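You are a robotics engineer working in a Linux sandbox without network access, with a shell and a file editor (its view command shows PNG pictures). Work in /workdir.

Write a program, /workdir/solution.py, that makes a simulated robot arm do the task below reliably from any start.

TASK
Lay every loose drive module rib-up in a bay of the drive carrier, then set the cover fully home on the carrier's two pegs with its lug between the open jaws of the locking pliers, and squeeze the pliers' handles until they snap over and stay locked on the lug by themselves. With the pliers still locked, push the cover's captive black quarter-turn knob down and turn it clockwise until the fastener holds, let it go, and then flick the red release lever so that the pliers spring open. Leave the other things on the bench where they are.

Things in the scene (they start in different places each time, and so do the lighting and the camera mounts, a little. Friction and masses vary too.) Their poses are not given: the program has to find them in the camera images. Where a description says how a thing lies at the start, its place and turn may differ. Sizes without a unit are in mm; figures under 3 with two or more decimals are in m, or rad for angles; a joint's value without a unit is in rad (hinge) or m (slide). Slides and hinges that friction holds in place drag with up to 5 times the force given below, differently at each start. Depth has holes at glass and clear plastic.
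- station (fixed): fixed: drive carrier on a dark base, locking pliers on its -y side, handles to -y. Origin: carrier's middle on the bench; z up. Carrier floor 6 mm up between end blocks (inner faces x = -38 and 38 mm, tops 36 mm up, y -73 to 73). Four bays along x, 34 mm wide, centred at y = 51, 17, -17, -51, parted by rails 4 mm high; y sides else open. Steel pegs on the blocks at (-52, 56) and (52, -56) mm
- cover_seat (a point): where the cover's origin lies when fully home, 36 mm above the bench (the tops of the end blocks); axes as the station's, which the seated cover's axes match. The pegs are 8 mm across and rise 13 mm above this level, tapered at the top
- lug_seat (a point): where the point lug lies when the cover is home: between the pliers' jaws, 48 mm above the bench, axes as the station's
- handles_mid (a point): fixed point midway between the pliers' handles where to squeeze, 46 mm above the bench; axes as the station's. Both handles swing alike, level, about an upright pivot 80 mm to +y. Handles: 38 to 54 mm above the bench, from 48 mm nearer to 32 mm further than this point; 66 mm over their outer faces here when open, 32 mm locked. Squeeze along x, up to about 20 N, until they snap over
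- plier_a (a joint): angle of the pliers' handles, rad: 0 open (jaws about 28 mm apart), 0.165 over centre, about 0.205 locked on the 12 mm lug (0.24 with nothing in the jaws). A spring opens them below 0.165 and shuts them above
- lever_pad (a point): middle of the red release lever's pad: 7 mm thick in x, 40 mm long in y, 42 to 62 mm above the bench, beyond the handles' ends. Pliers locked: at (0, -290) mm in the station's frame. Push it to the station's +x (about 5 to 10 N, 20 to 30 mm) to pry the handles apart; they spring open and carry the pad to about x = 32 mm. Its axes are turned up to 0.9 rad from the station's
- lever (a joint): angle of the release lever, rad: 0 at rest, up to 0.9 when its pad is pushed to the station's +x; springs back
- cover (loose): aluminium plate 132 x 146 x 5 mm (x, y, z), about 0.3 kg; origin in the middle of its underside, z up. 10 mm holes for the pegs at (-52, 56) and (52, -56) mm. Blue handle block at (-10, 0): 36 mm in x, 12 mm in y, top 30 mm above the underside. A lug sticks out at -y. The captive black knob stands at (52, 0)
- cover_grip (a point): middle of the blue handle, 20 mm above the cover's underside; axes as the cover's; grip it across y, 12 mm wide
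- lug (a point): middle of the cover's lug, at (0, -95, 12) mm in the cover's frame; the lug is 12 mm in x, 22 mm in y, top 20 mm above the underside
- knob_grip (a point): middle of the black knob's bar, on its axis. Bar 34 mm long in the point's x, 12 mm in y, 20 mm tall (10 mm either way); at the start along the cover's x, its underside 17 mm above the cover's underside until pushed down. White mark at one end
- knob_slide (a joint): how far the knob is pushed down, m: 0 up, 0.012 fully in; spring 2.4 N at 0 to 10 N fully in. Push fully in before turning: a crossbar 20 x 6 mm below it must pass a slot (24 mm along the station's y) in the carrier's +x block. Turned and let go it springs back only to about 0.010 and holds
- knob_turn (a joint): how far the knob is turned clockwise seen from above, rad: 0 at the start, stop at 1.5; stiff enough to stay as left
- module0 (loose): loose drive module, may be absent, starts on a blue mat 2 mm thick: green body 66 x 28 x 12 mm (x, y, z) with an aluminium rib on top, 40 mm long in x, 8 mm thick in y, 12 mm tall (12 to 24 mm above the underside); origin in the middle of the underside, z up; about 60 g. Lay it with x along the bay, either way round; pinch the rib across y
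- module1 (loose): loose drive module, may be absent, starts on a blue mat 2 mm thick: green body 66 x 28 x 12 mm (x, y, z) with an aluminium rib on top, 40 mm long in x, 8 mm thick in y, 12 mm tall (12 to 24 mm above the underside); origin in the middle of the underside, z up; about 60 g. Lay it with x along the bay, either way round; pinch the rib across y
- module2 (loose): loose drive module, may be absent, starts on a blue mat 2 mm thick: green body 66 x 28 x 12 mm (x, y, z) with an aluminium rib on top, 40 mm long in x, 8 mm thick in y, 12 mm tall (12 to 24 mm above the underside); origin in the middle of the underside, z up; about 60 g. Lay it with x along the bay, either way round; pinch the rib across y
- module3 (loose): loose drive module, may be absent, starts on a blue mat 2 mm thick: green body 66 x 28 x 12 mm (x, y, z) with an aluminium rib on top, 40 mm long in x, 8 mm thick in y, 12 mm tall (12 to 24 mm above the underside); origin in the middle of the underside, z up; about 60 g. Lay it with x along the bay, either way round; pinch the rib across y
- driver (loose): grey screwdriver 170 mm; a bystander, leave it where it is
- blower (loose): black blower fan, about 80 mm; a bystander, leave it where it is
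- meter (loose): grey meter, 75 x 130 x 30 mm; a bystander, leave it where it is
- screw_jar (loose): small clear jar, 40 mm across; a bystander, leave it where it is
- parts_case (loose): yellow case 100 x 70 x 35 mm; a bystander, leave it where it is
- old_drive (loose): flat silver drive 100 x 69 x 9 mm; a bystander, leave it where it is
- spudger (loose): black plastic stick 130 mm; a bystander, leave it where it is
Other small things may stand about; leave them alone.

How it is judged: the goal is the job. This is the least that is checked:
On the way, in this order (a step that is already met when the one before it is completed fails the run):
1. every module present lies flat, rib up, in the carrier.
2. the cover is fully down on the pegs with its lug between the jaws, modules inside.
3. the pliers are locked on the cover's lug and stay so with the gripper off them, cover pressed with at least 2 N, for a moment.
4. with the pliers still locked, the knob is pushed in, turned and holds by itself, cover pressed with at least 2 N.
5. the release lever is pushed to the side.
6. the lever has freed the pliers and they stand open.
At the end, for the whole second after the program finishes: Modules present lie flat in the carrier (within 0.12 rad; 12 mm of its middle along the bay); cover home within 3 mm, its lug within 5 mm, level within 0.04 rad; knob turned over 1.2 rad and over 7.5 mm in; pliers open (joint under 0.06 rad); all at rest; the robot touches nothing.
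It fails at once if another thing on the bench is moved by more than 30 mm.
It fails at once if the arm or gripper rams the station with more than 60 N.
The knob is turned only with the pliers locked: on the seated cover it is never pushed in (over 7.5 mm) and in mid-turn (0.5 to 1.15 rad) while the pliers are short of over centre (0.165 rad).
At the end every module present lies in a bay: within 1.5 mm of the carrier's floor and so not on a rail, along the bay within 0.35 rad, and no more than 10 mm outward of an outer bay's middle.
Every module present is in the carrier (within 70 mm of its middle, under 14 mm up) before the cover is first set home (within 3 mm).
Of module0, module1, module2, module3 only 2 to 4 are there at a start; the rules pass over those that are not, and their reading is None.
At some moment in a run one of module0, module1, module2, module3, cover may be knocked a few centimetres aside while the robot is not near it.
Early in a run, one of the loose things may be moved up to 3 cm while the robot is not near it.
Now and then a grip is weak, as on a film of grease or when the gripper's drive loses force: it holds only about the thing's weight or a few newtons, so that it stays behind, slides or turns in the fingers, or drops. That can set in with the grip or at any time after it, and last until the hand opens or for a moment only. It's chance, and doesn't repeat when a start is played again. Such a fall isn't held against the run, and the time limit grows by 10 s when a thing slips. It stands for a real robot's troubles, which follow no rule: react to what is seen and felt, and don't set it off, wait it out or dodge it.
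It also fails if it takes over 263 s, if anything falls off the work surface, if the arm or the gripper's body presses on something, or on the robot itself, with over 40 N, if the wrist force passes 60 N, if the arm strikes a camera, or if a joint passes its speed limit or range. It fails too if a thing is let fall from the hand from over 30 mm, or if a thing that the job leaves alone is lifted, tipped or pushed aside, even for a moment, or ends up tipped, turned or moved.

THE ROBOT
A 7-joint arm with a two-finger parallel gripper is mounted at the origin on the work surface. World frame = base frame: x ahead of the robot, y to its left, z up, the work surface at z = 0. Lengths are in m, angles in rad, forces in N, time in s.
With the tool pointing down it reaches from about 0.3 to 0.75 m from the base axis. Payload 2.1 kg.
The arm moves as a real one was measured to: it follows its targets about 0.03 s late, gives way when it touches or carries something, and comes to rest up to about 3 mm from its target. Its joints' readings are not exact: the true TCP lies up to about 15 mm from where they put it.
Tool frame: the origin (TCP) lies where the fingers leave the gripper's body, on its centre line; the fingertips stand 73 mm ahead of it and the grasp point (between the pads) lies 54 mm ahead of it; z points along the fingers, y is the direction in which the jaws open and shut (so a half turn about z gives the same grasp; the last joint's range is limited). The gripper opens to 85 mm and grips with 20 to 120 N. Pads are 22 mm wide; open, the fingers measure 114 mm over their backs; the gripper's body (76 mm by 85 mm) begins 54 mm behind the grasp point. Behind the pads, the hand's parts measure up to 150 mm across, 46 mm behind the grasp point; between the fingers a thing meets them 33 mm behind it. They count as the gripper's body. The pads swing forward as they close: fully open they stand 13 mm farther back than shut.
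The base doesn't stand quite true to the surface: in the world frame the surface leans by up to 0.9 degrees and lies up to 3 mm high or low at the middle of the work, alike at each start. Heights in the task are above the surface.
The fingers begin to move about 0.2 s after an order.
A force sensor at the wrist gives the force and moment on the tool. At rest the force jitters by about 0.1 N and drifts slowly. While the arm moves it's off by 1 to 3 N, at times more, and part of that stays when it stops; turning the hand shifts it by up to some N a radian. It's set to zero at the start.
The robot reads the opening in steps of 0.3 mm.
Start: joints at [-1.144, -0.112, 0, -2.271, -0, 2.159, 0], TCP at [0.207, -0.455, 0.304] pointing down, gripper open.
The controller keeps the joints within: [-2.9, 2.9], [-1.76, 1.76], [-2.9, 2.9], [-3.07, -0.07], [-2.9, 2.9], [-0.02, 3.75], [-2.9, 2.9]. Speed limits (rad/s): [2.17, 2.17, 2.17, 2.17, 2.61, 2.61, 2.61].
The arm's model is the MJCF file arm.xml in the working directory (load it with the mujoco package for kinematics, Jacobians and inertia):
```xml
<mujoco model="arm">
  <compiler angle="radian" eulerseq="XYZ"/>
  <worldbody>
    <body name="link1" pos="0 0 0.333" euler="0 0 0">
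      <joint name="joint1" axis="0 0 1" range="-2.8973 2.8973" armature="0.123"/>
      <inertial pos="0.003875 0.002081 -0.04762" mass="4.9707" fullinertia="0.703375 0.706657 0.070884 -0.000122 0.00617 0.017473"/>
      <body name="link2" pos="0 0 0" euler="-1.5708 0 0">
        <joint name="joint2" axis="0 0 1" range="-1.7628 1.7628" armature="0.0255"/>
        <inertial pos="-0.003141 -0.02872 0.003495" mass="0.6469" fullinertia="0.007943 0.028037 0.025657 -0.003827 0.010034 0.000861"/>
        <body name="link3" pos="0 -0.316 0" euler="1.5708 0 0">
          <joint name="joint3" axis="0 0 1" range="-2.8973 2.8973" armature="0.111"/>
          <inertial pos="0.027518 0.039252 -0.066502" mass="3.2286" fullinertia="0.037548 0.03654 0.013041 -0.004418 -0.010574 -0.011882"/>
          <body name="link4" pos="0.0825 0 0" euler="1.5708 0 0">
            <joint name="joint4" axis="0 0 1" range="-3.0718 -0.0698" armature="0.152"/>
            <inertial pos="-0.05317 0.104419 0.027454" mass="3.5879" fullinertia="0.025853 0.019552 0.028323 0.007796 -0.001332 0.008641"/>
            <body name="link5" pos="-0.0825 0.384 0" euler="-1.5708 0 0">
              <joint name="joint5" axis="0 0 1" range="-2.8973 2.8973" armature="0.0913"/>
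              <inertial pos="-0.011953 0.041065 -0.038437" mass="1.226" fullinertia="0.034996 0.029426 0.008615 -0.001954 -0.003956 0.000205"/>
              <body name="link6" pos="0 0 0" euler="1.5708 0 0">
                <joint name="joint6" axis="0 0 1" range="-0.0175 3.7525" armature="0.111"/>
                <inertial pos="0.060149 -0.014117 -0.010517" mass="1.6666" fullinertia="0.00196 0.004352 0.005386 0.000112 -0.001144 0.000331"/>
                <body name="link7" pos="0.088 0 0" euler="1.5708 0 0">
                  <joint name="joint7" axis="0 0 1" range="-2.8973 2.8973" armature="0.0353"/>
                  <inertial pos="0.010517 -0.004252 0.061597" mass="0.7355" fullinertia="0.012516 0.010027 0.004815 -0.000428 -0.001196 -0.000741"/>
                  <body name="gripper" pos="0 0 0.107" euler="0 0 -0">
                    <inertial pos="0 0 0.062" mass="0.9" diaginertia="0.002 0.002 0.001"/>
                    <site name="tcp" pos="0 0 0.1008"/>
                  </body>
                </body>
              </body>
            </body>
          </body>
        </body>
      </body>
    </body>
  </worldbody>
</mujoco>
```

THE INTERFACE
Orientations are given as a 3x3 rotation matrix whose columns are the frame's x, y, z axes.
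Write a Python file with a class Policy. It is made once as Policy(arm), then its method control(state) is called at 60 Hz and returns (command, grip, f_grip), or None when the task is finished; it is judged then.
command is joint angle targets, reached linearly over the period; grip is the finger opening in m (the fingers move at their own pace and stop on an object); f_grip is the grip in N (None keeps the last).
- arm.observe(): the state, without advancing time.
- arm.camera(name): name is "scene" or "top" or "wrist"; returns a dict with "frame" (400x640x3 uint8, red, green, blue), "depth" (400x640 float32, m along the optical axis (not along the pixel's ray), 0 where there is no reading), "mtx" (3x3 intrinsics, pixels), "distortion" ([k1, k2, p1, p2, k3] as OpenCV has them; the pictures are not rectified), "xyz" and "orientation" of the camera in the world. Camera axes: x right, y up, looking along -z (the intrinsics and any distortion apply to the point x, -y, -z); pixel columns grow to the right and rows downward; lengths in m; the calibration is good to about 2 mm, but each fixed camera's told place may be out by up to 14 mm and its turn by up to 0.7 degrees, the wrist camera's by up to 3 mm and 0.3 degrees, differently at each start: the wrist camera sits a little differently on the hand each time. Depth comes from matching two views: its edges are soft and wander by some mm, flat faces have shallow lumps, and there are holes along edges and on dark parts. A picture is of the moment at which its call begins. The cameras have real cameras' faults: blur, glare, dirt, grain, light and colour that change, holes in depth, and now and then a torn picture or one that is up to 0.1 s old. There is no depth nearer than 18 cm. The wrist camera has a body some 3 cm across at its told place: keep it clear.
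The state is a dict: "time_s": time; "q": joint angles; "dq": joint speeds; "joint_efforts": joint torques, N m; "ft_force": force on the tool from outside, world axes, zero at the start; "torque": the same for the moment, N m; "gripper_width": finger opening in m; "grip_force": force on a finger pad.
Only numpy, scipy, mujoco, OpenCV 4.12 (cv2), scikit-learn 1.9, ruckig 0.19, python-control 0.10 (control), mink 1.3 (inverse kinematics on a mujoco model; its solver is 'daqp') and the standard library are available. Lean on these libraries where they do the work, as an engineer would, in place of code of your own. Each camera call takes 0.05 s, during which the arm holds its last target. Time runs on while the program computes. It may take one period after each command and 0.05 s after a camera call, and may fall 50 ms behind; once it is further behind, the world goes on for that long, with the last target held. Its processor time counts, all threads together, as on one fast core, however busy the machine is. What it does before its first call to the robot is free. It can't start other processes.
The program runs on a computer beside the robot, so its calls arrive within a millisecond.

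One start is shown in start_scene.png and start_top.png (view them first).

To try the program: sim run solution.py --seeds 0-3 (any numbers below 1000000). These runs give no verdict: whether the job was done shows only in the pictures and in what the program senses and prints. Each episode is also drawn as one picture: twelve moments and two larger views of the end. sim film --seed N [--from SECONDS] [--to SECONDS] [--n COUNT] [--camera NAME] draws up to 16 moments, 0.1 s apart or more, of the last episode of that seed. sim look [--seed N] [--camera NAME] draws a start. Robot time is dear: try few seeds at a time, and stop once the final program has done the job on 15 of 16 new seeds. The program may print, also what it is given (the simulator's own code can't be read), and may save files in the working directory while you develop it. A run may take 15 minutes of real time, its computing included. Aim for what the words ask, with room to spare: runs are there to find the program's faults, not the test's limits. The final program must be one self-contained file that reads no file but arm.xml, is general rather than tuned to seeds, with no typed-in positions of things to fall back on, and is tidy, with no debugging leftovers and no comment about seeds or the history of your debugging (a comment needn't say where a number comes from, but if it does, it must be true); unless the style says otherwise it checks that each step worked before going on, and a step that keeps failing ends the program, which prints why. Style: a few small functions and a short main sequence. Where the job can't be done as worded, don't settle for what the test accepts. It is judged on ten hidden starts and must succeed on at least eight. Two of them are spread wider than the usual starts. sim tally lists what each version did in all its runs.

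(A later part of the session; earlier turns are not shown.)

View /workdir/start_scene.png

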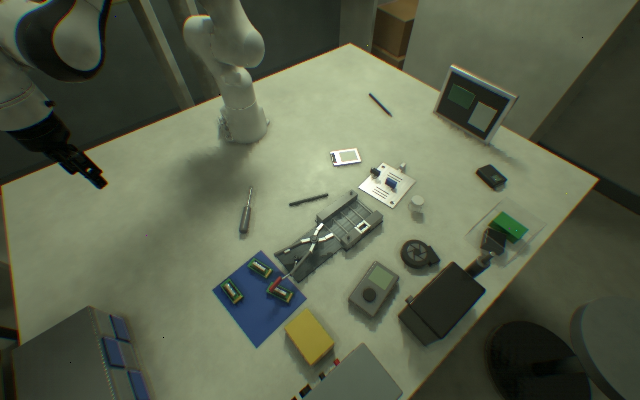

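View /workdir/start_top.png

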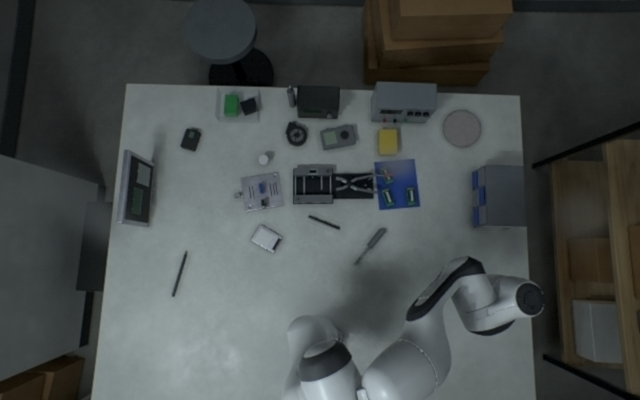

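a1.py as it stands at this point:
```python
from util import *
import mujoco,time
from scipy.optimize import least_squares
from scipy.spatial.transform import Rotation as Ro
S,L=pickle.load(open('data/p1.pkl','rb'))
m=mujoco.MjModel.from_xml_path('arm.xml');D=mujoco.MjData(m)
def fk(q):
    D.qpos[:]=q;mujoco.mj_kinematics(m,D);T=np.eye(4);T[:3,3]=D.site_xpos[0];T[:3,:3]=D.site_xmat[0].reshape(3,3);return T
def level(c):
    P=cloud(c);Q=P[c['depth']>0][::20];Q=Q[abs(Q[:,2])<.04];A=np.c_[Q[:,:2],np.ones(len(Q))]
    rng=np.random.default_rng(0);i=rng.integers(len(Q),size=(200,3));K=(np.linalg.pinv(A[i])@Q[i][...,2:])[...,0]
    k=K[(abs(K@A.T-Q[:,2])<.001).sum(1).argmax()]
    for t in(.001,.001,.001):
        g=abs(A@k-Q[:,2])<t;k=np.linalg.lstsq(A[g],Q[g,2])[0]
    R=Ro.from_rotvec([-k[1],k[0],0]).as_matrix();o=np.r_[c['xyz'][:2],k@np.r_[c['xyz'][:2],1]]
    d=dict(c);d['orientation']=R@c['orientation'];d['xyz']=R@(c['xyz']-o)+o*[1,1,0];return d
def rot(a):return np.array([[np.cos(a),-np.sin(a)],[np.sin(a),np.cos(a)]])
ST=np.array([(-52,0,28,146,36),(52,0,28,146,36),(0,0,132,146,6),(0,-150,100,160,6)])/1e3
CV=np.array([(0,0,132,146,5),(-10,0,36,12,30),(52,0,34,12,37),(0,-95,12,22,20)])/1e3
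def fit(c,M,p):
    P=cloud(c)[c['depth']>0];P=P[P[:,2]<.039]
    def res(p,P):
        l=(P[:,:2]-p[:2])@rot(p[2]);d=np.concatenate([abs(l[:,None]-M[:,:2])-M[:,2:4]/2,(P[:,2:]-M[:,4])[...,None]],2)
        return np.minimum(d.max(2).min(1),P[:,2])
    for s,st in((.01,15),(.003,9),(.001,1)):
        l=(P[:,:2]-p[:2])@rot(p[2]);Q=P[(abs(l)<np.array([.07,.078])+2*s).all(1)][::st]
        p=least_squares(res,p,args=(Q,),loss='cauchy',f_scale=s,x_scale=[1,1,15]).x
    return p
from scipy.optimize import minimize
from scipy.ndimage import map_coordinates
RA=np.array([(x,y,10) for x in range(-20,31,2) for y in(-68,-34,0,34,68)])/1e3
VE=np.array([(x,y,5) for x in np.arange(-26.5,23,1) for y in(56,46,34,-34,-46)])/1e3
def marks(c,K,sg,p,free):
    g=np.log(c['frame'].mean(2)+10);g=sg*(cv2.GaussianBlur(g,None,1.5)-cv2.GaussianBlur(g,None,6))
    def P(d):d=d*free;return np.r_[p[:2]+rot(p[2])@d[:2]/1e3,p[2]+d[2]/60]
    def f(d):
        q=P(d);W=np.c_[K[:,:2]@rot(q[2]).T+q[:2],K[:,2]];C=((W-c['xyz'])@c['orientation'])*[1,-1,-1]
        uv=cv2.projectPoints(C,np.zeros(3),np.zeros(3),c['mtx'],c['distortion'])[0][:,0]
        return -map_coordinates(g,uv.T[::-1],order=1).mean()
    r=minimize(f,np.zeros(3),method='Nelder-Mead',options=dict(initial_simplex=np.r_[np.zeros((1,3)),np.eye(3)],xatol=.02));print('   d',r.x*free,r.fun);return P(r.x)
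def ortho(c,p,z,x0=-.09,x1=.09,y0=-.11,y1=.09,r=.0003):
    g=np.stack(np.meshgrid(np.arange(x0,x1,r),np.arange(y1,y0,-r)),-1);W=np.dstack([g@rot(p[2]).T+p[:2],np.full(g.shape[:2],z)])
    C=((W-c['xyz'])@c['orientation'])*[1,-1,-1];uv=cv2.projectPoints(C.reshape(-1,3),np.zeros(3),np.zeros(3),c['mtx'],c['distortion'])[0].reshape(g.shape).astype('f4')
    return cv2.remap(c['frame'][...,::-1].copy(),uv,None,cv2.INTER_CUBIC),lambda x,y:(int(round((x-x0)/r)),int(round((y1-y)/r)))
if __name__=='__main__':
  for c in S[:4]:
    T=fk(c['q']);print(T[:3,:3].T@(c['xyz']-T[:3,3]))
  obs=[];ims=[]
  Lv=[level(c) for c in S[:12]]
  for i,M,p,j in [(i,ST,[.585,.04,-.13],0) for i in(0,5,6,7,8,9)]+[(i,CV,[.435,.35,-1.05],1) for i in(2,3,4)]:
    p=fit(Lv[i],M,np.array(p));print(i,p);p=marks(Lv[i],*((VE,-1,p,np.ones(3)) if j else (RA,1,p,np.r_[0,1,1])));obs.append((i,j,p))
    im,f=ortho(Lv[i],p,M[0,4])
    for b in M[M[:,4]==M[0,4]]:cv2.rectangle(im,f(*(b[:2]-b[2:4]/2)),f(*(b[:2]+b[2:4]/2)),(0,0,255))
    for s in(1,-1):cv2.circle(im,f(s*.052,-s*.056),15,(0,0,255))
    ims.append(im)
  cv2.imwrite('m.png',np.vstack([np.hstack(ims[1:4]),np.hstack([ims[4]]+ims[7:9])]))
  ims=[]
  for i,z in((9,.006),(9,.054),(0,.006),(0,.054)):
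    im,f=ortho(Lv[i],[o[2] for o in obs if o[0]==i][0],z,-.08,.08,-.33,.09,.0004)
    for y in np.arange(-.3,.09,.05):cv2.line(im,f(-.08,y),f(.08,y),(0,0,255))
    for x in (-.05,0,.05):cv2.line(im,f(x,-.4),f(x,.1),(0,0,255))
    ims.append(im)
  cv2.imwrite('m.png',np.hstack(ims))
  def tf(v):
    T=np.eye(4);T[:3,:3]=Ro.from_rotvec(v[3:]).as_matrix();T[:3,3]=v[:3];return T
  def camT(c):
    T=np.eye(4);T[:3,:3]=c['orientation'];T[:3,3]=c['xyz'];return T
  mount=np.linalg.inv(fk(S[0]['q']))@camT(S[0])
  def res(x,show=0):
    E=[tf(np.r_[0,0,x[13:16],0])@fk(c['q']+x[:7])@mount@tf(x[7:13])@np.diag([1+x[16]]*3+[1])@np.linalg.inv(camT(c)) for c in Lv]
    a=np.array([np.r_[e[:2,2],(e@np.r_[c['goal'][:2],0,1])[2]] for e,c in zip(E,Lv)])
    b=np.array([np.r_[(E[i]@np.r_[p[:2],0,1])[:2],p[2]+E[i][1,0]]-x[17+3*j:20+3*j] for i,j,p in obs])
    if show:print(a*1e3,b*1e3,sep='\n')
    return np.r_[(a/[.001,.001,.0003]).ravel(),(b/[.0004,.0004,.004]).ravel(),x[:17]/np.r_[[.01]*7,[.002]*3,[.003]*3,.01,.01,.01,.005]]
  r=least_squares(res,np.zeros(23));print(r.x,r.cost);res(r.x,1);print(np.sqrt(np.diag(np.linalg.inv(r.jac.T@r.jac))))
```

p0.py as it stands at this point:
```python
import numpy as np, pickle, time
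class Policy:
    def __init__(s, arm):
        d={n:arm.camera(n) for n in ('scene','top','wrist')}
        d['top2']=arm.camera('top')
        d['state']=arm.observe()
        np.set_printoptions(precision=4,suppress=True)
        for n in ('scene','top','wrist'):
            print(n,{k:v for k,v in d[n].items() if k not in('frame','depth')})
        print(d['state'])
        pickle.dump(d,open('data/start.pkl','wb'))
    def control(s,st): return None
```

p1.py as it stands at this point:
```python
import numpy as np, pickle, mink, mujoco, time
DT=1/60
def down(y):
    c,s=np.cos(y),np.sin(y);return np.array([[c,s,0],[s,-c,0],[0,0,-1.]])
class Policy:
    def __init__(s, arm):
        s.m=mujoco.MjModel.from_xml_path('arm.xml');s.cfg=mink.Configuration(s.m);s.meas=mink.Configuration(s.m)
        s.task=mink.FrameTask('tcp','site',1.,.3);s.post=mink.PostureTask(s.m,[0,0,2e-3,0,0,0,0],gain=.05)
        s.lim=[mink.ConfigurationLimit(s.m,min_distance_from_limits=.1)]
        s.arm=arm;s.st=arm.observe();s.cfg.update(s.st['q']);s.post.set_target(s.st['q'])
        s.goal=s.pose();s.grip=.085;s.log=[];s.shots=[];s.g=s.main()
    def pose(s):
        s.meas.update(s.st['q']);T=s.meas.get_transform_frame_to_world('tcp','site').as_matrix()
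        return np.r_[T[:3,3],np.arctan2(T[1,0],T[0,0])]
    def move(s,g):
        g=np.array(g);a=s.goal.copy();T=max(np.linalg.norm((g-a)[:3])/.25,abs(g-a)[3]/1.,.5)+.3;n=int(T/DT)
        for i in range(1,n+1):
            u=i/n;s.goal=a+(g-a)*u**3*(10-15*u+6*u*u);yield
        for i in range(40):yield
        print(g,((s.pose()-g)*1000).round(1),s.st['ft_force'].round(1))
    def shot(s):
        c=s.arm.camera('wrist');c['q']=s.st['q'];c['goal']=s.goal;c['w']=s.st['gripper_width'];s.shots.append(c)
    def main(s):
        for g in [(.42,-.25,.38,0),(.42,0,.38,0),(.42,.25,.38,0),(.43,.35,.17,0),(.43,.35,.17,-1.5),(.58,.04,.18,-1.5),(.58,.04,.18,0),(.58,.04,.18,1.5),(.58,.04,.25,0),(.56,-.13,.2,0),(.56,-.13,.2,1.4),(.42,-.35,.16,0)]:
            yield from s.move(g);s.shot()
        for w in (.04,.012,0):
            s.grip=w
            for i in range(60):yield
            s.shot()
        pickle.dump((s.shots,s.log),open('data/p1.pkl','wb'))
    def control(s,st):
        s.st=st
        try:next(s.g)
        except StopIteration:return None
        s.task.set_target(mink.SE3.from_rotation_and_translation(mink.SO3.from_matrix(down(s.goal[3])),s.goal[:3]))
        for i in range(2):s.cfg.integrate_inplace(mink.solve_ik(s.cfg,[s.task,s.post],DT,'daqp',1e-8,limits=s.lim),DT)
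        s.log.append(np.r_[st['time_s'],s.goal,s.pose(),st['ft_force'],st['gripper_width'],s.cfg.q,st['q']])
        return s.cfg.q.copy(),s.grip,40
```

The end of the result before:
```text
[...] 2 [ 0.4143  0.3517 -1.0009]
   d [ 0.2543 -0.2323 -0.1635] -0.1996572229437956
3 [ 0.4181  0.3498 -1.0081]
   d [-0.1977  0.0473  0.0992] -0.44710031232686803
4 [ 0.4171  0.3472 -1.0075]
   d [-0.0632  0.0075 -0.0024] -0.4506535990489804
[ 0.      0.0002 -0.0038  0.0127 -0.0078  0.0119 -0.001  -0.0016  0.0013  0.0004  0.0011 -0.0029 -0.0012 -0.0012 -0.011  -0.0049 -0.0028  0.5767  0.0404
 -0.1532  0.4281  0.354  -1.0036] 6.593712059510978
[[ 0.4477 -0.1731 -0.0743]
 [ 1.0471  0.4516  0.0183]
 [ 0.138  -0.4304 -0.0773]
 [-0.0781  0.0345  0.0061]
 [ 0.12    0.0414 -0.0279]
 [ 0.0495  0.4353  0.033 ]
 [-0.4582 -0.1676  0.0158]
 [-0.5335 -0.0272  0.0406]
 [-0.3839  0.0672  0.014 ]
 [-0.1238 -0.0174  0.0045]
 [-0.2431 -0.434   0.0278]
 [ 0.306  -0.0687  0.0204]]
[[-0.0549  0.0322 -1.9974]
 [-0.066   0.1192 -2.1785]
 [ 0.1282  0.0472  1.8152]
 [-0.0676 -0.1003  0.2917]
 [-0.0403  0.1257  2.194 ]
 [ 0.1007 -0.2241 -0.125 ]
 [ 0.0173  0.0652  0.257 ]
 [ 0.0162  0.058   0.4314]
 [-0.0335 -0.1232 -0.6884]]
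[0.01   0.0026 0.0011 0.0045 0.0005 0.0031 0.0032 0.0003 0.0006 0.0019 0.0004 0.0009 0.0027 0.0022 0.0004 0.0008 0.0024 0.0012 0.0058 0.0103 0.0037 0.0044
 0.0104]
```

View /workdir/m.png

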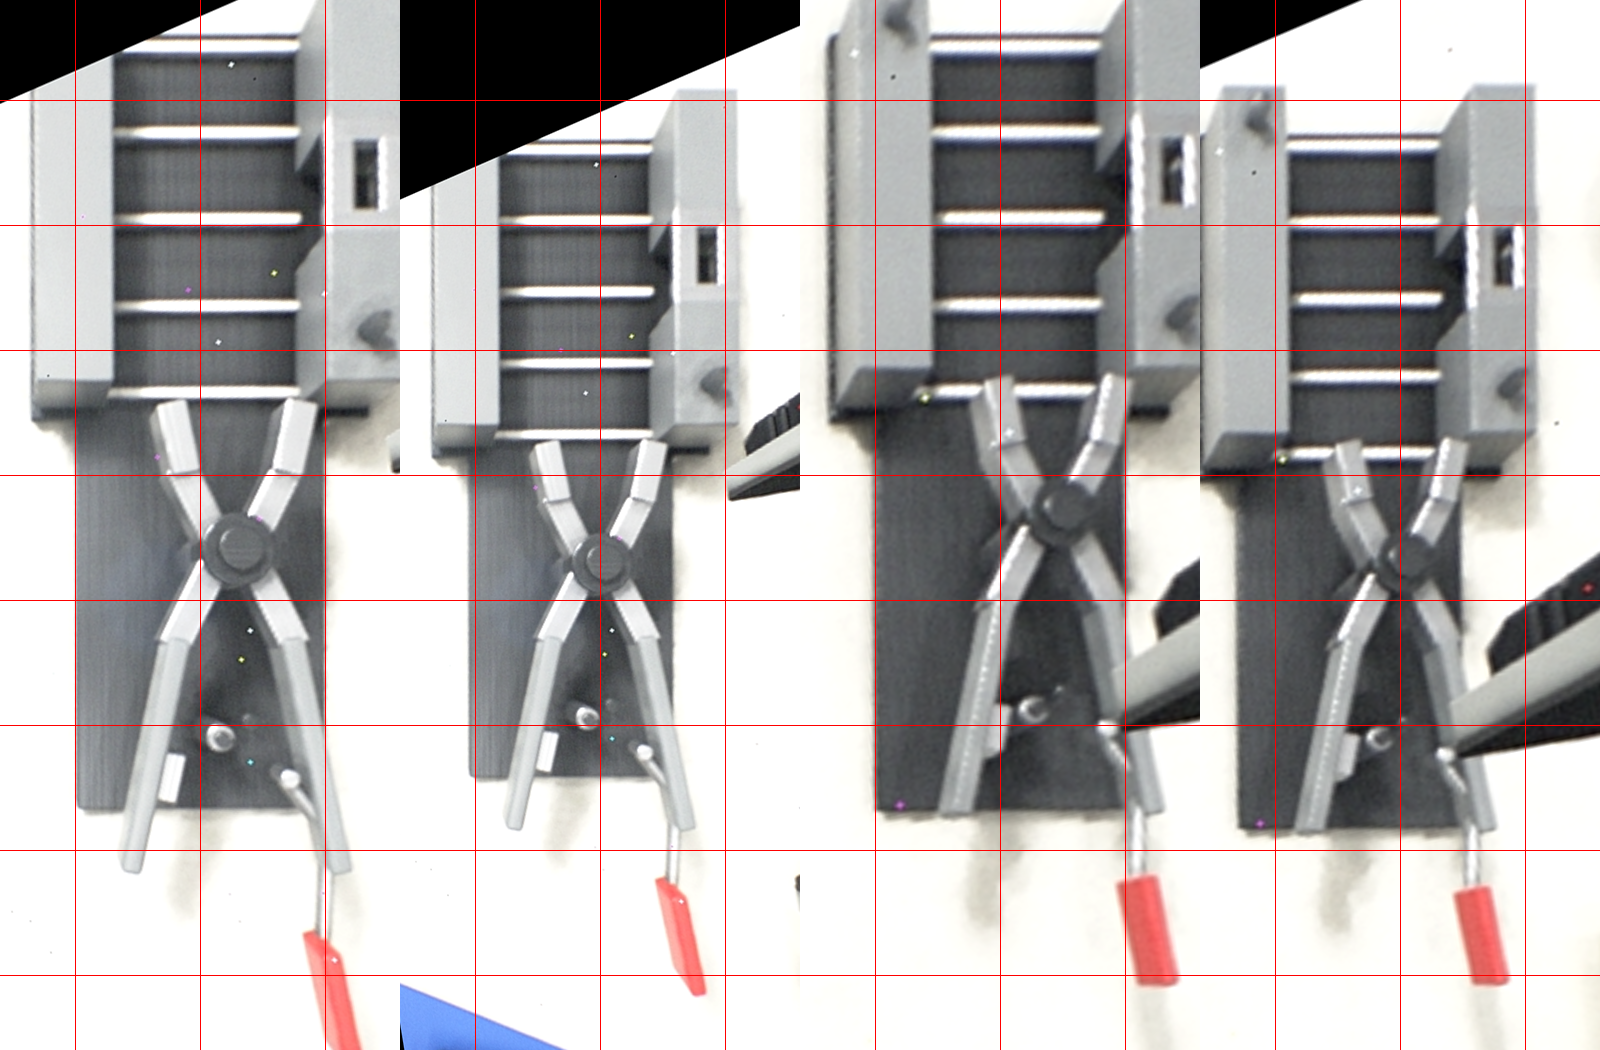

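```bash
cd /workdir; cat > solution.py <<'E'
"""Load the drive carrier, seat and clamp its cover, fasten the knob and release the pliers.

The arm first calibrates itself from wrist pictures of the bench and the carrier. From then on
poses are 4x4 matrices in the bench frame (z = 0 on the surface), in m and rad. The hand's frame
has its origin between the shut fingertips, z up and y across the jaws. Steps that take time
are generators that yield once per control period.
"""
import cv2
import mink
import mujoco
import numpy as np
from scipy import ndimage
from scipy.optimize import least_squares, minimize
from scipy.spatial.transform import Rotation

DT = 1 / 60
TRIES = 4
REACH = 0.78
OPEN = 0.085
CLEAR = 0.09  # fingertip height at which a carried thing passes over the station
FLOOR, SEAT = 0.006, 0.036
BAYS = (0.051, 0.017, -0.017, -0.051)
HANDLE_X, KNOB_X, KNOB_TOP = -0.010, 0.052, SEAT + 0.037
PLIERS_Y, LEVER_Y = -0.215, -0.290
# Points along the carrier's bright rails and along the cover's dark vents.
RAILS = np.array([(x, y, 10) for x in range(-20, 31, 2) for y in (-68, -34, 0, 34, 68)]) / 1000
VENTS = np.array([(x + 0.5, y, 5) for x in range(-27, 23) for y in (56, 46, 34, -34, -46)]) / 1000
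HUES = {"gold": (10, 40), "green": (40, 90), "blue": (100, 130)}


class Failed(Exception):
    """A step could not be done."""


# ---------------------------------------------------------------- geometry

def frame(x=0.0, y=0.0, z=0.0, yaw=0.0, pitch=0.0, roll=0.0):
    pose = np.eye(4)
    pose[:3, :3] = Rotation.from_euler("ZYX", [yaw, pitch, roll]).as_matrix()
    pose[:3, 3] = x, y, z
    return pose


def coords(pose):
    """The arguments of frame() that give this pose."""
    return np.r_[pose[:3, 3], Rotation.from_matrix(pose[:3, :3]).as_euler("ZYX")]


def out_of(pose, points):
    return points @ pose[:3, :3].T + pose[:3, 3]


def into(pose, points):
    return (points - pose[:3, 3]) @ pose[:3, :3]


def relative(base, pose):
    return coords(np.linalg.inv(base) @ pose)


def wrap(angle, period=2 * np.pi):
    return (angle + period / 2) % period - period / 2


def above(pose, height):
    """The level pose straight over this one at a height above the bench."""
    x, y, _, yaw, _, _ = coords(pose)
    return frame(x, y, height, yaw)


def within(points, half_x, half_y):
    return (abs(points[:, 0]) < half_x) & (abs(points[:, 1]) < half_y)


def fit_plane(points, tolerance=0.001):
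    """A frame whose x-y plane is the one that holds most of the points."""
    points = points[::len(points) // 3000 + 1]
    rows, z = np.c_[points[:, :2], np.ones(len(points))], points[:, 2]
    triples = np.random.default_rng(0).integers(len(z), size=(150, 3))
    planes = (np.linalg.pinv(rows[triples]) @ z[triples, None])[..., 0]
    plane = planes[(abs(planes @ rows.T - z) < tolerance).sum(1).argmax()]
    for _ in range(3):
        on = abs(rows @ plane - z) < tolerance
        plane = np.linalg.lstsq(rows[on], z[on])[0]
    return frame(*points[on].mean(0), 0, -np.arctan(plane[0]), np.arctan(plane[1]))


def fit_rectangle(points):
    """Frame (x along it), length and width of the smallest rectangle round the points."""
    (x, y), (a, b), angle = cv2.minAreaRect(np.float32(points[:, :2]))
    return frame(x, y, 0, np.radians(angle + 90 * (a < b))), max(a, b), min(a, b)


# ---------------------------------------------------------------- vision

class View:
    """A wrist picture, the joint readings it was taken at and the camera's pose."""

    def __init__(self, picture, q, pose, depth_scale):
        self.q, self.pose, self.depth_scale = q, pose, depth_scale
        self.image, self.lens = picture["frame"], (picture["mtx"], picture["distortion"])
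        self.valid = picture["depth"] > 0
        pixels = np.float32(np.argwhere(self.valid)[:, None, ::-1])
        rays = np.c_[cv2.undistortPoints(pixels, *self.lens)[:, 0], np.ones(len(pixels))]
        self.cloud = rays * [1, -1, -1] * picture["depth"][self.valid, None]

    def points(self, mask=None):
        cloud = self.cloud if mask is None else self.cloud[mask[self.valid]]
        return out_of(self.pose, cloud * self.depth_scale)

    def mask(self, colour):
        hsv = cv2.cvtColor(cv2.medianBlur(self.image, 3), cv2.COLOR_RGB2HSV)
        return cv2.inRange(hsv, (HUES[colour][0], 85, 35), (HUES[colour][1], 255, 255)) > 0

    def line_meter(self, marks):
        """A function of a pose: how much brighter than their surroundings the marks are there."""
        grey = np.log(self.image.mean(2, dtype=np.float32) + 10)
        lines = cv2.GaussianBlur(grey, None, 1.5) - cv2.GaussianBlur(grey, None, 6)

        def meter(pose):
            seen = into(self.pose, out_of(pose, marks)) * [1, -1, -1]
            pixels = cv2.projectPoints(seen, np.zeros(3), np.zeros(3), *self.lens)[0][:, 0]
            return ndimage.map_coordinates(lines, pixels.T[::-1], order=1).mean()
        return meter


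def refine(cost, pose, axes):
    """The nearby pose of least cost, varying only the given arguments of frame()."""
    steps = np.diag([0.001] * 3 + [0.02] * 3)[axes]
    simplex = np.vstack([np.zeros(len(axes)), np.eye(len(axes))])
    best = minimize(lambda d: cost(pose @ frame(*d @ steps)), simplex[0], method="Nelder-Mead",
                    options={"initial_simplex": simplex, "xatol": 0.03})
    return pose @ frame(*best.x @ steps)


def matches(points, shape, radius, turn, least, cell=0.002):
    """Level poses, best first, at which the points seen from above fill a shape.

    shape(x, y) gives two masks: where points are expected, and where there should be none.
    """
    if not len(points):
        return
    corner = points[:, :2].min(0)
    cells = np.rint((points[:, :2] - corner) / cell).astype(int)
    filled = np.zeros(cells.max(0) + 1, np.float32)
    filled[tuple(cells.T)] = 1
    n = round(radius / cell)
    x, y = np.mgrid[-n:n + 1, -n:n + 1] * cell
    yaws, scores = np.arange(0, turn, np.radians(4)), []
    for c, s in zip(np.cos(yaws), np.sin(yaws)):
        full, empty = shape(c * x + s * y, c * y - s * x)
        kernel = full / full.sum() - empty / empty.sum()
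        scores.append(cv2.filter2D(filled, -1, kernel, borderType=cv2.BORDER_CONSTANT))
    score = np.max(scores, 0)
    while score.max() > least:
        i, j = np.unravel_index(score.argmax(), score.shape)
        yield frame(*corner + [i * cell, j * cell], 0, yaws[np.argmax([s[i, j] for s in scores])])
        cv2.circle(score, (int(j), int(i)), round(0.025 / cell), 0, -1)


def station_shape(x, y):
    """The end blocks and the pliers' pivot, with nothing as tall between and beside the blocks."""
    blocks = (abs(abs(x) - 0.052) < 0.014) & (abs(y) < 0.073)
    pivot = (abs(x) < 0.016) & (abs(y + 0.135) < 0.025)
    return blocks | pivot, (abs(x) < 0.078) & (abs(y) < 0.082) & ~blocks


def module_shape(x, y):
    """The green rim of a module, with no green on its rib or just outside it."""
    body = (abs(x) < 0.032) & (abs(y) < 0.015)
    rim = body & ~((abs(x) < 0.021) & (abs(y) < 0.009))
    rib = (abs(x) < 0.019) & (abs(y) < 0.004)
    return rim, rib | (abs(x) < 0.038) & (abs(y) < 0.019) & ~body


def fit_station(view, station):
    """Sharpen the station's pose: x from the blocks' tops, y and yaw from the rails."""
    points, rails = view.points(), view.line_meter(RAILS)
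    tops = points[abs(points[:, 2] - SEAT) < 0.003]
    station = max((station @ frame(y=y) for y in np.arange(-0.014, 0.015, 0.001)), key=rails)
    for margin in (0.012, 0.003):
        station = refine(lambda pose: -rails(pose), station, [1, 3])
        local = into(station, tops)
        x = local[within(local, 0.066 + margin, 0.068), 0]
        if len(x) < 500:
            raise Failed("the carrier is not where it was first seen")
        station = station @ frame(np.percentile(x - 0.052 * np.sign(x), [3, 97]).mean())
    return station


def find_modules(views):
    """Poses of the rib-up modules in the views."""
    green, gold = (np.vstack([v.points(v.mask(c)) for v in views]) for c in ("green", "gold"))
    green = green[(abs(green[:, 2] - 0.04) < 0.035) & (np.hypot(*green.T[:2]) < REACH + 0.03)]
    coloured, found = np.vstack([green, gold]), []
    for guess in matches(green, module_shape, 0.044, np.pi, 0.35):
        points = coloured[within(into(guess, coloured), 0.039, 0.017)]
        face = fit_plane(points)
        local = into(face, points)
        middle, length, width = fit_rectangle(local[abs(local[:, 2]) < 0.002])
        if 0.054 < length < 0.078 and 0.022 < width < 0.036:
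            found.append(face @ middle @ frame(z=-0.012))
    return found


def find_cover(views):
    """The cover's pose from its blue handle, the plate round it and its vents; None if unseen."""
    best, darkest = None, -0.06
    for view in views:
        points, vents = view.points(), view.line_meter(VENTS)
        labels, _ = ndimage.label(view.mask("blue"))
        for label in np.flatnonzero(np.bincount(labels[view.valid])[1:] > 60) + 1:
            blue = view.points(labels == label)
            near = points[np.hypot(*(points - np.median(blue, 0)).T[:2]) < 0.055]
            if blue[:, :2].std(0).max() > 0.016:
                continue
            plate = fit_plane(near)
            top = into(plate, blue)
            top = top[abs(top[:, 2] - 0.024) < 0.005]
            if len(top) < 30:
                continue
            handle = plate @ fit_rectangle(top)[0]
            guess = min((handle @ frame(yaw=yaw) @ frame(-HANDLE_X, 0, -0.005)
                         for yaw in np.arange(0, 2 * np.pi, 0.04)), key=vents)
            cover = refine(vents, guess, [0, 1, 3])
            if vents(cover) < darkest:
                best, darkest = cover, vents(cover)
    return best


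def bay_of(module, station):
    """The y of the bay that the module lies flat in, or None."""
    x, y, z, yaw, pitch, roll = relative(station, module)
    bay = min(BAYS, key=lambda b: abs(b - y))
    flat = abs(z - FLOOR) < 0.0015 and np.hypot(pitch, roll) < 0.08
    inside = abs(x) < 0.01 and abs(y - bay) < 0.005 and abs(wrap(yaw, np.pi)) < 0.2
    return bay if flat and inside else None


def is_home(cover, station):
    x, y, z, yaw, pitch, roll = relative(station @ frame(z=SEAT), cover)
    return np.hypot(x, y) < 0.003 and abs(z) < 0.0015 and np.linalg.norm([yaw, pitch, roll]) < 0.03


def handle_span(view, station):
    """Width over the pliers' handles where they are squeezed; NaN if they are unseen."""
    local = into(station @ frame(0, PLIERS_Y, 0.054), view.points())
    x = local[within(local, 0.045, 0.008) & (abs(local[:, 2]) < 0.004), 0]
    return 2 * np.percentile(abs(x), 95) if len(x) > 30 else np.nan


def knob_state(view, station):
    """How far the knob is turned clockwise and how far it is in; NaN if it is unseen."""
    local = into(station @ frame(KNOB_X, 0, KNOB_TOP), view.points())
    bar = local[within(local, 0.022, 0.022) & (abs(local[:, 2] + 0.005) < 0.011)]
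    if len(bar) < 100:
        return np.nan, np.nan
    top = np.percentile(bar[:, 2], 65)
    yaw = coords(fit_rectangle(bar[abs(bar[:, 2] - top) < 0.002])[0])[3]
    return 0.75 + wrap(-yaw - 0.75, np.pi), -top


# ---------------------------------------------------------------- the arm

class Robot:
    """Calibrated kinematics, and the motions that the steps are made of."""

    TIPS = frame(z=0.073, roll=np.pi)  # the hand's frame in the tool frame
    # Expected size of the calibrated errors: 7 joint offsets, 6 of the camera's mount,
    # the bench's height and two leans, and the scale of depth.
    PRIOR = np.array([0.01] * 7 + [0.002] * 3 + [0.003] * 3 + [0.003, 0.01, 0.01, 0.005])

    def __init__(self, arm):
        model = mujoco.MjModel.from_xml_path("arm.xml")
        self.planned, self.scratch = mink.Configuration(model), mink.Configuration(model)
        self.tool_task = mink.FrameTask("tcp", "site", 1.0, 0.3)
        self.elbow_task = mink.PostureTask(model, 0.003 * np.eye(7)[2], gain=0.1)
        self.limits = [mink.ConfigurationLimit(model, min_distance_from_limits=0.06),
                       mink.VelocityLimit(model, {f"joint{i + 1}": 1.7 for i in range(7)})]
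        self.arm, self.errors = arm, np.zeros(len(self.PRIOR))
        picture, self.state = arm.camera("wrist"), arm.observe()
        camera = frame(*picture["xyz"])
        camera[:3, :3] = picture["orientation"]
        self.mount = np.linalg.inv(self.hand_at(self.state["q"], self.errors)) @ camera
        self.opening, self.squeeze = OPEN, 40
        self.adopt(self.errors)

    def adopt(self, errors):
        """Take on a calibration without moving."""
        self.errors, self.trim = errors, np.zeros(6)
        self.planned.update(self.state["q"] + errors[:7])
        self.goal = coords(self.hand)

    @staticmethod
    def base(errors):
        return frame(z=errors[13], pitch=errors[14], roll=errors[15])

    def hand_at(self, q, errors):
        self.scratch.update(q + errors[:7])
        tool = self.scratch.get_transform_frame_to_world("tcp", "site").as_matrix()
        return self.base(errors) @ tool @ self.TIPS

    def camera_at(self, q, errors):
        """The wrist camera's pose and depth scale."""
        return self.hand_at(q, errors) @ self.mount @ frame(*errors[7:13]), 1 + errors[16]

    @property
    def hand(self):
        return self.hand_at(self.state["q"], self.errors)

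    def holds(self, width):
        return abs(self.state["gripper_width"] - width) < 0.004

    def command(self):
        """One step of inverse kinematics. The elbow swings out to spare the last joint's range."""
        tool = (np.linalg.inv(self.base(self.errors)) @ frame(*self.goal + self.trim)
                @ np.linalg.inv(self.TIPS))
        twist = self.goal[3] - np.arctan2(self.goal[1], self.goal[0])
        self.tool_task.set_target(mink.SE3.from_matrix(tool))
        self.elbow_task.set_target(0.8 * (twist - np.clip(twist, -2, 2)) * np.eye(7)[2])
        speed = mink.solve_ik(self.planned, [self.tool_task, self.elbow_task], DT, "daqp", 1e-8,
                              limits=self.limits)
        self.planned.integrate_inplace(speed, DT)
        return self.planned.q - self.errors[:7], self.opening, self.squeeze

    def correct(self, axes):
        """Integrate away what friction and load leave of the hand's error."""
        error = wrap(self.goal - coords(self.hand))
        self.trim[axes] += 0.08 * error[axes]
        bound = np.repeat([0.004, 0.02], 3)
        self.trim = np.clip(self.trim, -bound, bound)

    def wait(self, seconds):
        for _ in range(round(seconds / DT)):
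            yield

    def move(self, pose, speed=0.3, spin=0.9, until=lambda: False):
        """Move smoothly in a straight line, turning the way that the last joint allows."""
        start, end = self.goal, coords(pose)
        bearing = np.arctan2(end[1], end[0])
        end[3] = bearing + wrap(end[3] - bearing)
        if abs(wrap(end[3] - start[3])) < 0.2 and abs(start[3] - bearing) < np.pi + 0.1:
            end[3] = start[3] + wrap(end[3] - start[3])
        way = end - start
        seconds = 0.35 + max(np.linalg.norm(way[:3]) / speed, np.linalg.norm(way[3:]) / spin)
        for u in np.linspace(0, 1, round(seconds / DT)):
            if until():
                return
            self.goal = start + way * u ** 3 * (10 - 15 * u + 6 * u * u)
            yield

    def settle(self, pose):
        yield from self.move(pose, until=self.feels(20))
        yield from self.wait(0.1)
        for _ in self.wait(0.4):
            self.correct(slice(6))
            yield

    def rise(self):
        yield from self.move(above(frame(*self.goal), max(CLEAR, self.goal[2] + 0.02)), speed=0.15)

    def feels(self, force):
        """A test of whether the wrist force has changed by this much from now."""
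        rest = self.state["ft_force"]
        return lambda: np.linalg.norm(self.state["ft_force"] - rest) > force

    def press(self, height, force, speed=0.02):
        """Lower the fingertips to a height, or until something pushes back with the force."""
        rest = self.state["ft_force"][2]
        while self.goal[2] > height and self.state["ft_force"][2] - rest < force:
            self.goal[2] -= speed * DT
            if self.state["ft_force"][2] - rest < 2:
                self.correct([0, 1, 3])
            yield

    def grip(self, opening, squeeze=40):
        """Work the fingers and wait for them to stop."""
        self.opening, self.squeeze = opening, squeeze
        yield from self.wait(0.3)
        for _ in range(20):
            before = self.state["gripper_width"]
            yield from self.wait(0.15)
            if abs(self.state["gripper_width"] - before) < 0.0005:
                return

    def look(self, pose=None):
        """Take a wrist picture at rest, here or with the hand at a pose."""
        if pose is not None:
            yield from self.move(pose)
        yield from self.wait(0.3)
        q = self.state["q"]
        return View(self.arm.camera("wrist"), q, *self.camera_at(q, self.errors))

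    def look_at(self, pose, distance=0.13):
        return (yield from self.look(above(pose, max(pose[2, 3], 0)) @ frame(0.03, 0, distance)))


# ---------------------------------------------------------------- the steps

def survey(robot):
    """Views that together cover the bench within the arm's reach."""
    views = []
    for x, y in ((0.41, -0.25), (0.59, -0.22), (0.59, 0.22), (0.41, 0.25)):
        views.append((yield from robot.look(frame(x, y, 0.3))))
    return views


def calibrate(robot, views, sightings=()):
    """Fit the robot's errors so that all views agree on the bench and on the station's pose.

    sightings are pairs of a view and the station's pose in it.
    """
    cross = np.array([[0.1, 0, 0], [-0.1, 0, 0], [0, 0.1, 0], [0, -0.1, 0]])

    def as_seen(view, points):
        return view.q, into(view.pose, points) / view.depth_scale

    def placed(errors, q, points):
        pose, scale = robot.camera_at(q, errors)
        return out_of(pose, points * scale)

    benches = [as_seen(v, out_of(fit_plane(v.points()), cross)) for v in views]
    marks = [as_seen(v, out_of(pose @ frame(z=0.02), cross / 2)) for v, pose in sightings]

    def misfit(errors):
        gaps = [placed(errors, *bench)[:, 2] for bench in benches]
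        spots = [placed(errors, *mark)[:, :2].ravel() for mark in marks]
        gaps += [spot - np.mean(spots, 0) for spot in spots]
        return np.r_[np.concatenate(gaps) / 0.0003, errors / robot.PRIOR]

    robot.adopt(least_squares(misfit, robot.errors, x_scale=robot.PRIOR, loss="soft_l1").x)
    for view in views:
        view.pose, view.depth_scale = robot.camera_at(view.q, robot.errors)


def locate_station(robot, overview):
    """Find the station, and calibrate the robot by looking at it from several sides."""
    calibrate(robot, overview)
    points = np.vstack([view.points() for view in overview])
    tall = points[(abs(points[:, 2] - 0.046) < 0.016) & (np.hypot(*points.T[:2]) < REACH + 0.07)]
    station = next(matches(tall, station_shape, 0.165, 2 * np.pi, 0.45, cell=0.003), None)
    if station is None:
        raise Failed("the station is not in sight")
    views = []
    for yaw, pitch in ((1.5, 0.3), (1.5, -0.3), (0, -0.3), (-1.5, -0.3), (-1.5, 0.2), (0, 0)):
        pose = station @ frame(yaw=yaw, pitch=pitch) @ frame(0.03, -0.01, 0.15)
        views.append((yield from robot.look(pose)))
    calibrate(robot, overview + views)
    for _ in range(2):
        station = fit_station(views[-1], station)
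        calibrate(robot, overview + views, [(view, fit_station(view, station)) for view in views])
    return fit_station(views[-1], station)


def facing_out(pose):
    """The pose or its half turn, whichever has its x pointing away from the robot."""
    return pose if pose[:2, 0] @ pose[:2, 3] > 0 else pose @ frame(yaw=np.pi)


def pick(robot, foot, width, squeeze):
    """Pinch an upright bar just above its foot and lift it; tell whether it came along."""
    robot.opening = width + 0.014
    yield from robot.move(above(foot, max(CLEAR, foot[2, 3] + 0.04)))
    yield from robot.settle(above(foot, foot[2, 3] + 0.016))
    yield from robot.press(foot[2, 3] + 0.002, 6, speed=0.03)
    yield from robot.grip(0, squeeze)
    if not robot.holds(width):
        yield from robot.grip(robot.state["gripper_width"] + 0.014)
        yield from robot.rise()
        return False
    yield from robot.rise()
    return robot.holds(width)


def let_go(robot):
    yield from robot.grip(robot.state["gripper_width"] + 0.012)
    yield from robot.rise()


def move_module(robot, station, module, bay):
    """Take a close look at a module and carry it to a bay."""
    robot.opening = 0.022
    view = yield from robot.look_at(facing_out(module))
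    loose = [m for m in find_modules([view]) if bay_of(m, station) is None]
    if not loose:
        return
    module = min(loose, key=lambda m: np.linalg.norm(m[:3, 3] - module[:3, 3]))
    if not (yield from pick(robot, facing_out(module) @ frame(z=0.012), 0.008, 50)):
        return
    yield from robot.move(station @ frame(0, bay, CLEAR), until=lambda: not robot.holds(0.008))
    if robot.holds(0.008):
        yield from robot.settle(station @ frame(0, bay, FLOOR + 0.026))
        yield from robot.press(FLOOR + 0.010, 5)
        yield from let_go(robot)


def load_modules(robot, station, modules):
    """Move modules until all that have been seen lie in bays."""
    count = max(len(modules), 2)
    for _ in range(count + 2 * TRIES):
        taken = {bay_of(m, station) for m in modules} - {None}
        loose = [m for m in modules if bay_of(m, station) is None]
        if len(taken) == len(BAYS) or len(taken) >= count and not loose:
            return
        if not loose:
            modules = find_modules((yield from survey(robot)))
            continue
        loose.sort(key=lambda m: np.linalg.norm(m[:2, 3] - station[:2, 3]))
        yield from move_module(robot, station, loose[0], next(b for b in BAYS if b not in taken))
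        modules = find_modules([(yield from robot.look_at(station))])
        modules += [m for m in loose[1:]
                    if all(np.linalg.norm(m[:3, 3] - n[:3, 3]) > 0.02 for n in modules)]
    raise Failed(f"not all of the {count} modules could be found rib-up and laid in bays")


def inspect_cover(robot, guess):
    """The cover's pose from close by, searching the bench if it is not near the guess."""
    for _ in range(TRIES):
        if guess is not None:
            cover = find_cover([(yield from robot.look_at(guess))])
            if cover is not None:
                return cover
        guess = find_cover((yield from survey(robot)))
    raise Failed("the cover is not in sight")


def cover_in_hand(robot):
    """The held cover's pose in the hand's frame; it may have slid or swung between the pads."""
    view = yield from robot.look()
    hand, vents = robot.hand, view.line_meter(VENTS)
    guess = min((hand @ frame(z=-drop, pitch=pitch) @ frame(-HANDLE_X, 0, -0.005)
                 for drop in np.arange(0, 0.02, 0.002) for pitch in np.arange(-0.1, 0.45, 0.05)),
                key=vents)
    return np.linalg.inv(hand) @ refine(vents, guess, [0, 1, 2, 3, 4])


def seat_cover(robot, station, cover):
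    cover = yield from inspect_cover(robot, cover)
    for _ in range(TRIES):
        if (yield from pick(robot, cover @ frame(HANDLE_X, 0, 0.005), 0.012, 100)):
            yield from robot.move(station @ frame(HANDLE_X, 0, CLEAR),
                                  until=lambda: not robot.holds(0.012))
        if robot.holds(0.012):
            held = yield from cover_in_hand(robot)
            yield from robot.settle(station @ frame(HANDLE_X, 0, SEAT + 0.026))
            yield from robot.press(SEAT, 12, speed=0.015)
            yield from let_go(robot)
        cover = yield from inspect_cover(robot, above(robot.hand, SEAT))
        if is_home(cover, station):
            return
    raise Failed("the cover does not go home on the pegs")


def inspect_pliers(robot, station):
    view = yield from robot.look_at(station @ frame(0, PLIERS_Y / 2, SEAT))
    return handle_span(view, station)


def lock_pliers(robot, station):
    handles = station @ frame(0, PLIERS_Y, 0.022, -np.pi / 2)
    for attempt in range(TRIES):
        robot.opening = OPEN
        yield from robot.move(above(handles, CLEAR))
        yield from robot.settle(handles)
        yield from robot.grip(0.028, 35 + 10 * attempt)
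        yield from robot.grip(OPEN)
        yield from robot.rise()
        if (yield from inspect_pliers(robot, station)) < 0.038:
            return
    raise Failed("the pliers do not stay locked")


def fasten_knob(robot, station):
    turn = depth = 0
    for _ in range(TRIES):
        knob = station @ frame(KNOB_X, 0, KNOB_TOP - depth - 0.013, -turn)
        robot.opening = 0.028
        yield from robot.move(above(knob, CLEAR))
        yield from robot.settle(knob)
        yield from robot.grip(0, 80)
        yield from robot.press(SEAT, 18)
        rest = robot.state["torque"][2]
        yield from robot.move(station @ frame(KNOB_X, 0, robot.goal[2], -1.48), spin=0.8,
                              until=lambda: abs(robot.state["torque"][2] - rest) > 1.0)
        yield from let_go(robot)
        view = yield from robot.look_at(station @ frame(KNOB_X, 0, SEAT))
        turn, depth = np.nan_to_num(knob_state(view, station))
        if turn > 1.3 and depth > 0.008:
            return
        if not (yield from inspect_pliers(robot, station)) < 0.038:
            yield from lock_pliers(robot, station)
    raise Failed("the knob does not hold")


def release_pliers(robot, station):
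    start = station @ frame(-0.026, LEVER_Y, 0.045)
    for attempt in range(TRIES):
        robot.opening = 0
        yield from robot.move(above(start, CLEAR))
        yield from robot.settle(start)
        yield from robot.move(start @ frame(0.042 + 0.004 * attempt), speed=0.04,
                              until=robot.feels(30))
        yield from robot.move(start @ frame(0.02))
        yield from robot.rise()
        if (yield from inspect_pliers(robot, station)) > 0.058:
            return
    raise Failed("the pliers do not spring open")


def job(robot):
    overview = yield from survey(robot)
    station = yield from locate_station(robot, overview)
    yield from load_modules(robot, station, find_modules(overview))
    yield from seat_cover(robot, station, find_cover(overview))
    yield from lock_pliers(robot, station)
    yield from fasten_knob(robot, station)
    yield from release_pliers(robot, station)


class Policy:
    def __init__(self, arm):
        self.robot = Robot(arm)
        self.steps = job(self.robot)

    def control(self, state):
        self.robot.state = state
        try:
            next(self.steps)
            return self.robot.command()
        except StopIteration:
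            print("Done: every step was checked.")
        except Failed as reason:
            print(f"Stopped: {reason}.")
        return None
E
cat > tail.py <<'E'

# ---- development tracing
import pickle, inspect, os
np.set_printoptions(precision=1,suppress=True,linewidth=200)
G={'log':[],'pics':[]}
def fmt(r):
    if isinstance(r,np.ndarray) and r.shape==(4,4): return str(coords(r)*1e3)
    if isinstance(r,list): return '\n        '.join(['']+[str(relative(G['st'],m)*1e3) for m in r])
    return str(r)
def say(n,r):
    R=G['r'];s=R.state
    if n=='locate_station':G['st']=r
    if n=='find_cover' and r is not None:r=np.linalg.inv(G['st'])@r
    if n=='calibrate':r=R.errors*1e3
    if n in('press','grip'):r=f"{relative(G['st'],R.hand)*1e3} gz {R.goal[2]*1e3:.1f} F{s['ft_force']} Tz {s['torque'][2]:.2f} w {s['gripper_width']*1e3:.1f}"
    G.setdefault('txt',[]).append(f"{s['time_s']:.1f} {n} {fmt(r)}")
def trace(f):
    if inspect.isgeneratorfunction(f):
        def g(*a,**k):
            r=yield from f(*a,**k);say(f.__name__,r);return r
    else:
        def g(*a,**k):
            r=f(*a,**k);say(f.__name__,r);return r
    return g
for n in 'calibrate locate_station find_modules find_cover pick cover_in_hand handle_span knob_state load_modules seat_cover'.split():globals()[n]=trace(globals()[n])
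Robot.press=trace(Robot.press);Robot.grip=trace(Robot.grip)
_v=View.__init__
def vi(s,*a):_v(s,*a);G['pics'].append((G['r'].state['time_s'],a))
View.__init__=vi
_P=Policy
class Policy(_P):
    def control(s,st):
        G['r']=R=s.robot
        try:r=super().control(st)
        except Exception:
            import traceback;print(traceback.format_exc());r=None
        G['log'].append(np.r_[st['time_s'],R.goal,coords(R.hand),st['ft_force'],st['torque'],st['gripper_width'],st['grip_force'],st['q']])
        if 'id' not in G:G['id']='%06x'%(int(abs(R.mount[:3,3]).sum()*1e12)%2**24);print('id',G['id'])
        if r is None or len(G['log'])%300==0:open(f"data/{G['id']}.txt",'w').write('\n'.join(G.get('txt',[]))+'\n')
        if r is None:pickle.dump(dict(log=np.array(G['log']),pics=G['pics'],st=G.get('st'),errors=R.errors,mount=R.mount),open(f"data/{G['id']}.pkl",'wb'))
        return r
E
cat > dev.sh <<'E'
cat solution.py tail.py > dev.py; sim run dev.py --seeds $1 | tee out.txt
awk '/^seed [0-9]+:/{s=$2+0} $1=="id"{print $2,s}' out.txt | while read i s; do for e in txt pkl; do mv data/$i.$e data/s$s.$e; done; done
E
cat > t_ik.py <<'E'
from solution import *
import pickle,time
np.set_printoptions(precision=2,suppress=True,linewidth=200)
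d=pickle.load(open('data/start.pkl','rb'))
class A:
    def camera(s,n):return d['wrist']
    def observe(s):return dict(d['state'])
if __name__=='__main__':
  for x,y in((.35,.2),(.45,.3),(.6,.4),(.5,-.4)):
    for tw in(3.13,-3.13,2.6):
        R=Robot(A());vm=0;em=0;yaw=np.arctan2(y,x)+tw
        for k,p in enumerate((frame(.55,0,.13),frame(x,y,.13,yaw),frame(x,y,.007,yaw),frame(x,y,.09,yaw),frame(.55,0,.09))):
            for _ in R.move(p):
                q=R.command()[0];vm=np.maximum(vm,abs(q-R.state['q'])*60);R.state['q']=q;em=max(em,np.linalg.norm(R.hand-frame(*R.goal)))
            if k==2:qq=q
        print(x,y,tw,qq,vm,round(em*1e3,1))
  S,_=pickle.load(open('data/p1.pkl','rb'));R=Robot(A());t=time.time()
  V=[View(c,c['q'],*R.camera_at(c['q'],R.errors)) for c in S];calibrate(R,V);print(time.time()-t)
  for vs in(V[:3],V[11:12],V[3:4]):
    print([coords(m)*1e3 for m in find_modules(vs)]);c=find_cover(vs);print(c is not None and coords(c)*1e3,time.time()-t)
  P=np.vstack([v.points() for v in V[:3]]);st=next(matches(P[abs(P[:,2]-.046)<.016],station_shape,.165,2*np.pi,.45,.003));print(coords(st)*1e3,time.time()-t)
  for v in V[5:10]:print(coords(fit_station(v,st))*1e3)
E
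python t_ik.py; df -h . | tail -1
```

```text
0.35 0.2 3.13 [ 2.27 -0.24 -1.88 -2.72 -0.58  2.73 -2.72] [1.7  1.7  1.7  0.55 1.7  1.64 1.34] 77.9
0.35 0.2 -3.13 [-1.23 -0.24  1.88 -2.72  0.58  2.73  2.72] [1.7  1.7  1.7  0.55 1.7  1.64 1.7 ] 78.3
0.35 0.2 2.6 [-0.02  0.17  0.48 -2.7  -0.27  2.84 -2.4 ] [1.07 1.06 0.71 0.49 1.37 1.02 1.29] 0.4
0.45 0.3 3.13 [-0.35  0.68  0.91 -2.19 -0.87  2.44 -2.55] [1.59 1.01 1.7  0.49 1.4  0.39 1.31] 1.6
0.45 0.3 -3.13 [ 1.53  0.68 -0.91 -2.19  0.87  2.44  2.55] [1.7  1.01 1.65 0.49 1.4  0.39 1.7 ] 12.2
0.45 0.3 2.6 [ 0.08  0.47  0.48 -2.23 -0.43  2.61 -2.3 ] [1.07 0.76 0.71 0.49 0.83 0.61 1.25] 0.2
0.6 0.4 3.13 [-0.05  1.12  0.9  -1.4  -0.93  2.06 -2.7 ] [1.07 0.58 0.95 0.49 0.67 0.31 1.31] 0.2
0.6 0.4 -3.13 [ 1.22  1.12 -0.9  -1.4   0.93  2.06  2.7 ] [1.45 0.63 1.27 0.58 0.9  0.44 1.7 ] 0.3
0.6 0.4 2.6 [ 0.22  0.92  0.48 -1.43 -0.48  2.23 -2.35] [1.07 0.57 0.73 0.49 0.53 0.45 1.26] 0.1
0.5 -0.4 3.13 [-1.47  0.92  0.9  -1.8  -0.91  2.23 -2.6 ] [1.67 0.77 1.32 0.49 0.88 0.31 1.7 ] 0.2
0.5 -0.4 -3.13 [ 0.12  0.92 -0.9  -1.8   0.91  2.23  2.6 ] [1.07 0.77 0.93 0.49 0.88 0.25 1.28] 0.1
0.5 -0.4 2.6 [-1.12  0.7   0.48 -1.84 -0.47  2.42 -2.31] [1.7  0.61 1.46 0.49 0.59 0.49 1.7 ] 1.4
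1.1307659149169922
[array([ 401.33, -301.71,    2.03, 2252.8 ,    1.55,    4.71]), array([ 482.02, -336.77,    1.67, 2753.93,   -3.28,    0.92]), array([ 434.96, -409.04,    2.08, 2696.72,    5.68,   13.39]), array([ 357.07, -361.61,    1.77, 2893.82,    5.58,   74.49])]
[  429.63   355.27    -0.04 -1003.42    -1.18    -0.48] 1.4817450046539307
[array([ 401.38, -303.33,    1.99, 2233.61,    3.11,   -6.91]), array([ 434.92, -409.46,    2.02, 2697.68,    8.39,   -1.96]), array([ 357.29, -362.11,    1.92, 2896.45,    5.31,   -3.2 ]), array([ 481.25, -338.76,    1.88, 2733.94,    5.93,   -9.61])]
False 1.5888159275054932
[]
[  429.64   355.52    -0.11 -1003.94    -0.27     0.2 ] 1.6756763458251953
[ 578.8    42.49    0.   -139.63    0.      0.  ] 2.2139086723327637
[ 578.61   39.48    0.   -155.12    0.      0.  ]
[ 577.78   41.48    0.   -152.59    0.      0.  ]
[ 576.05   41.11    0.   -153.74    0.      0.  ]
[ 577.78   41.49    0.   -151.65    0.      0.  ]
[ 577.77   41.13    0.   -151.94    0.      0.  ]
/dev/vda        252G  1.9G   80G   3% /
```

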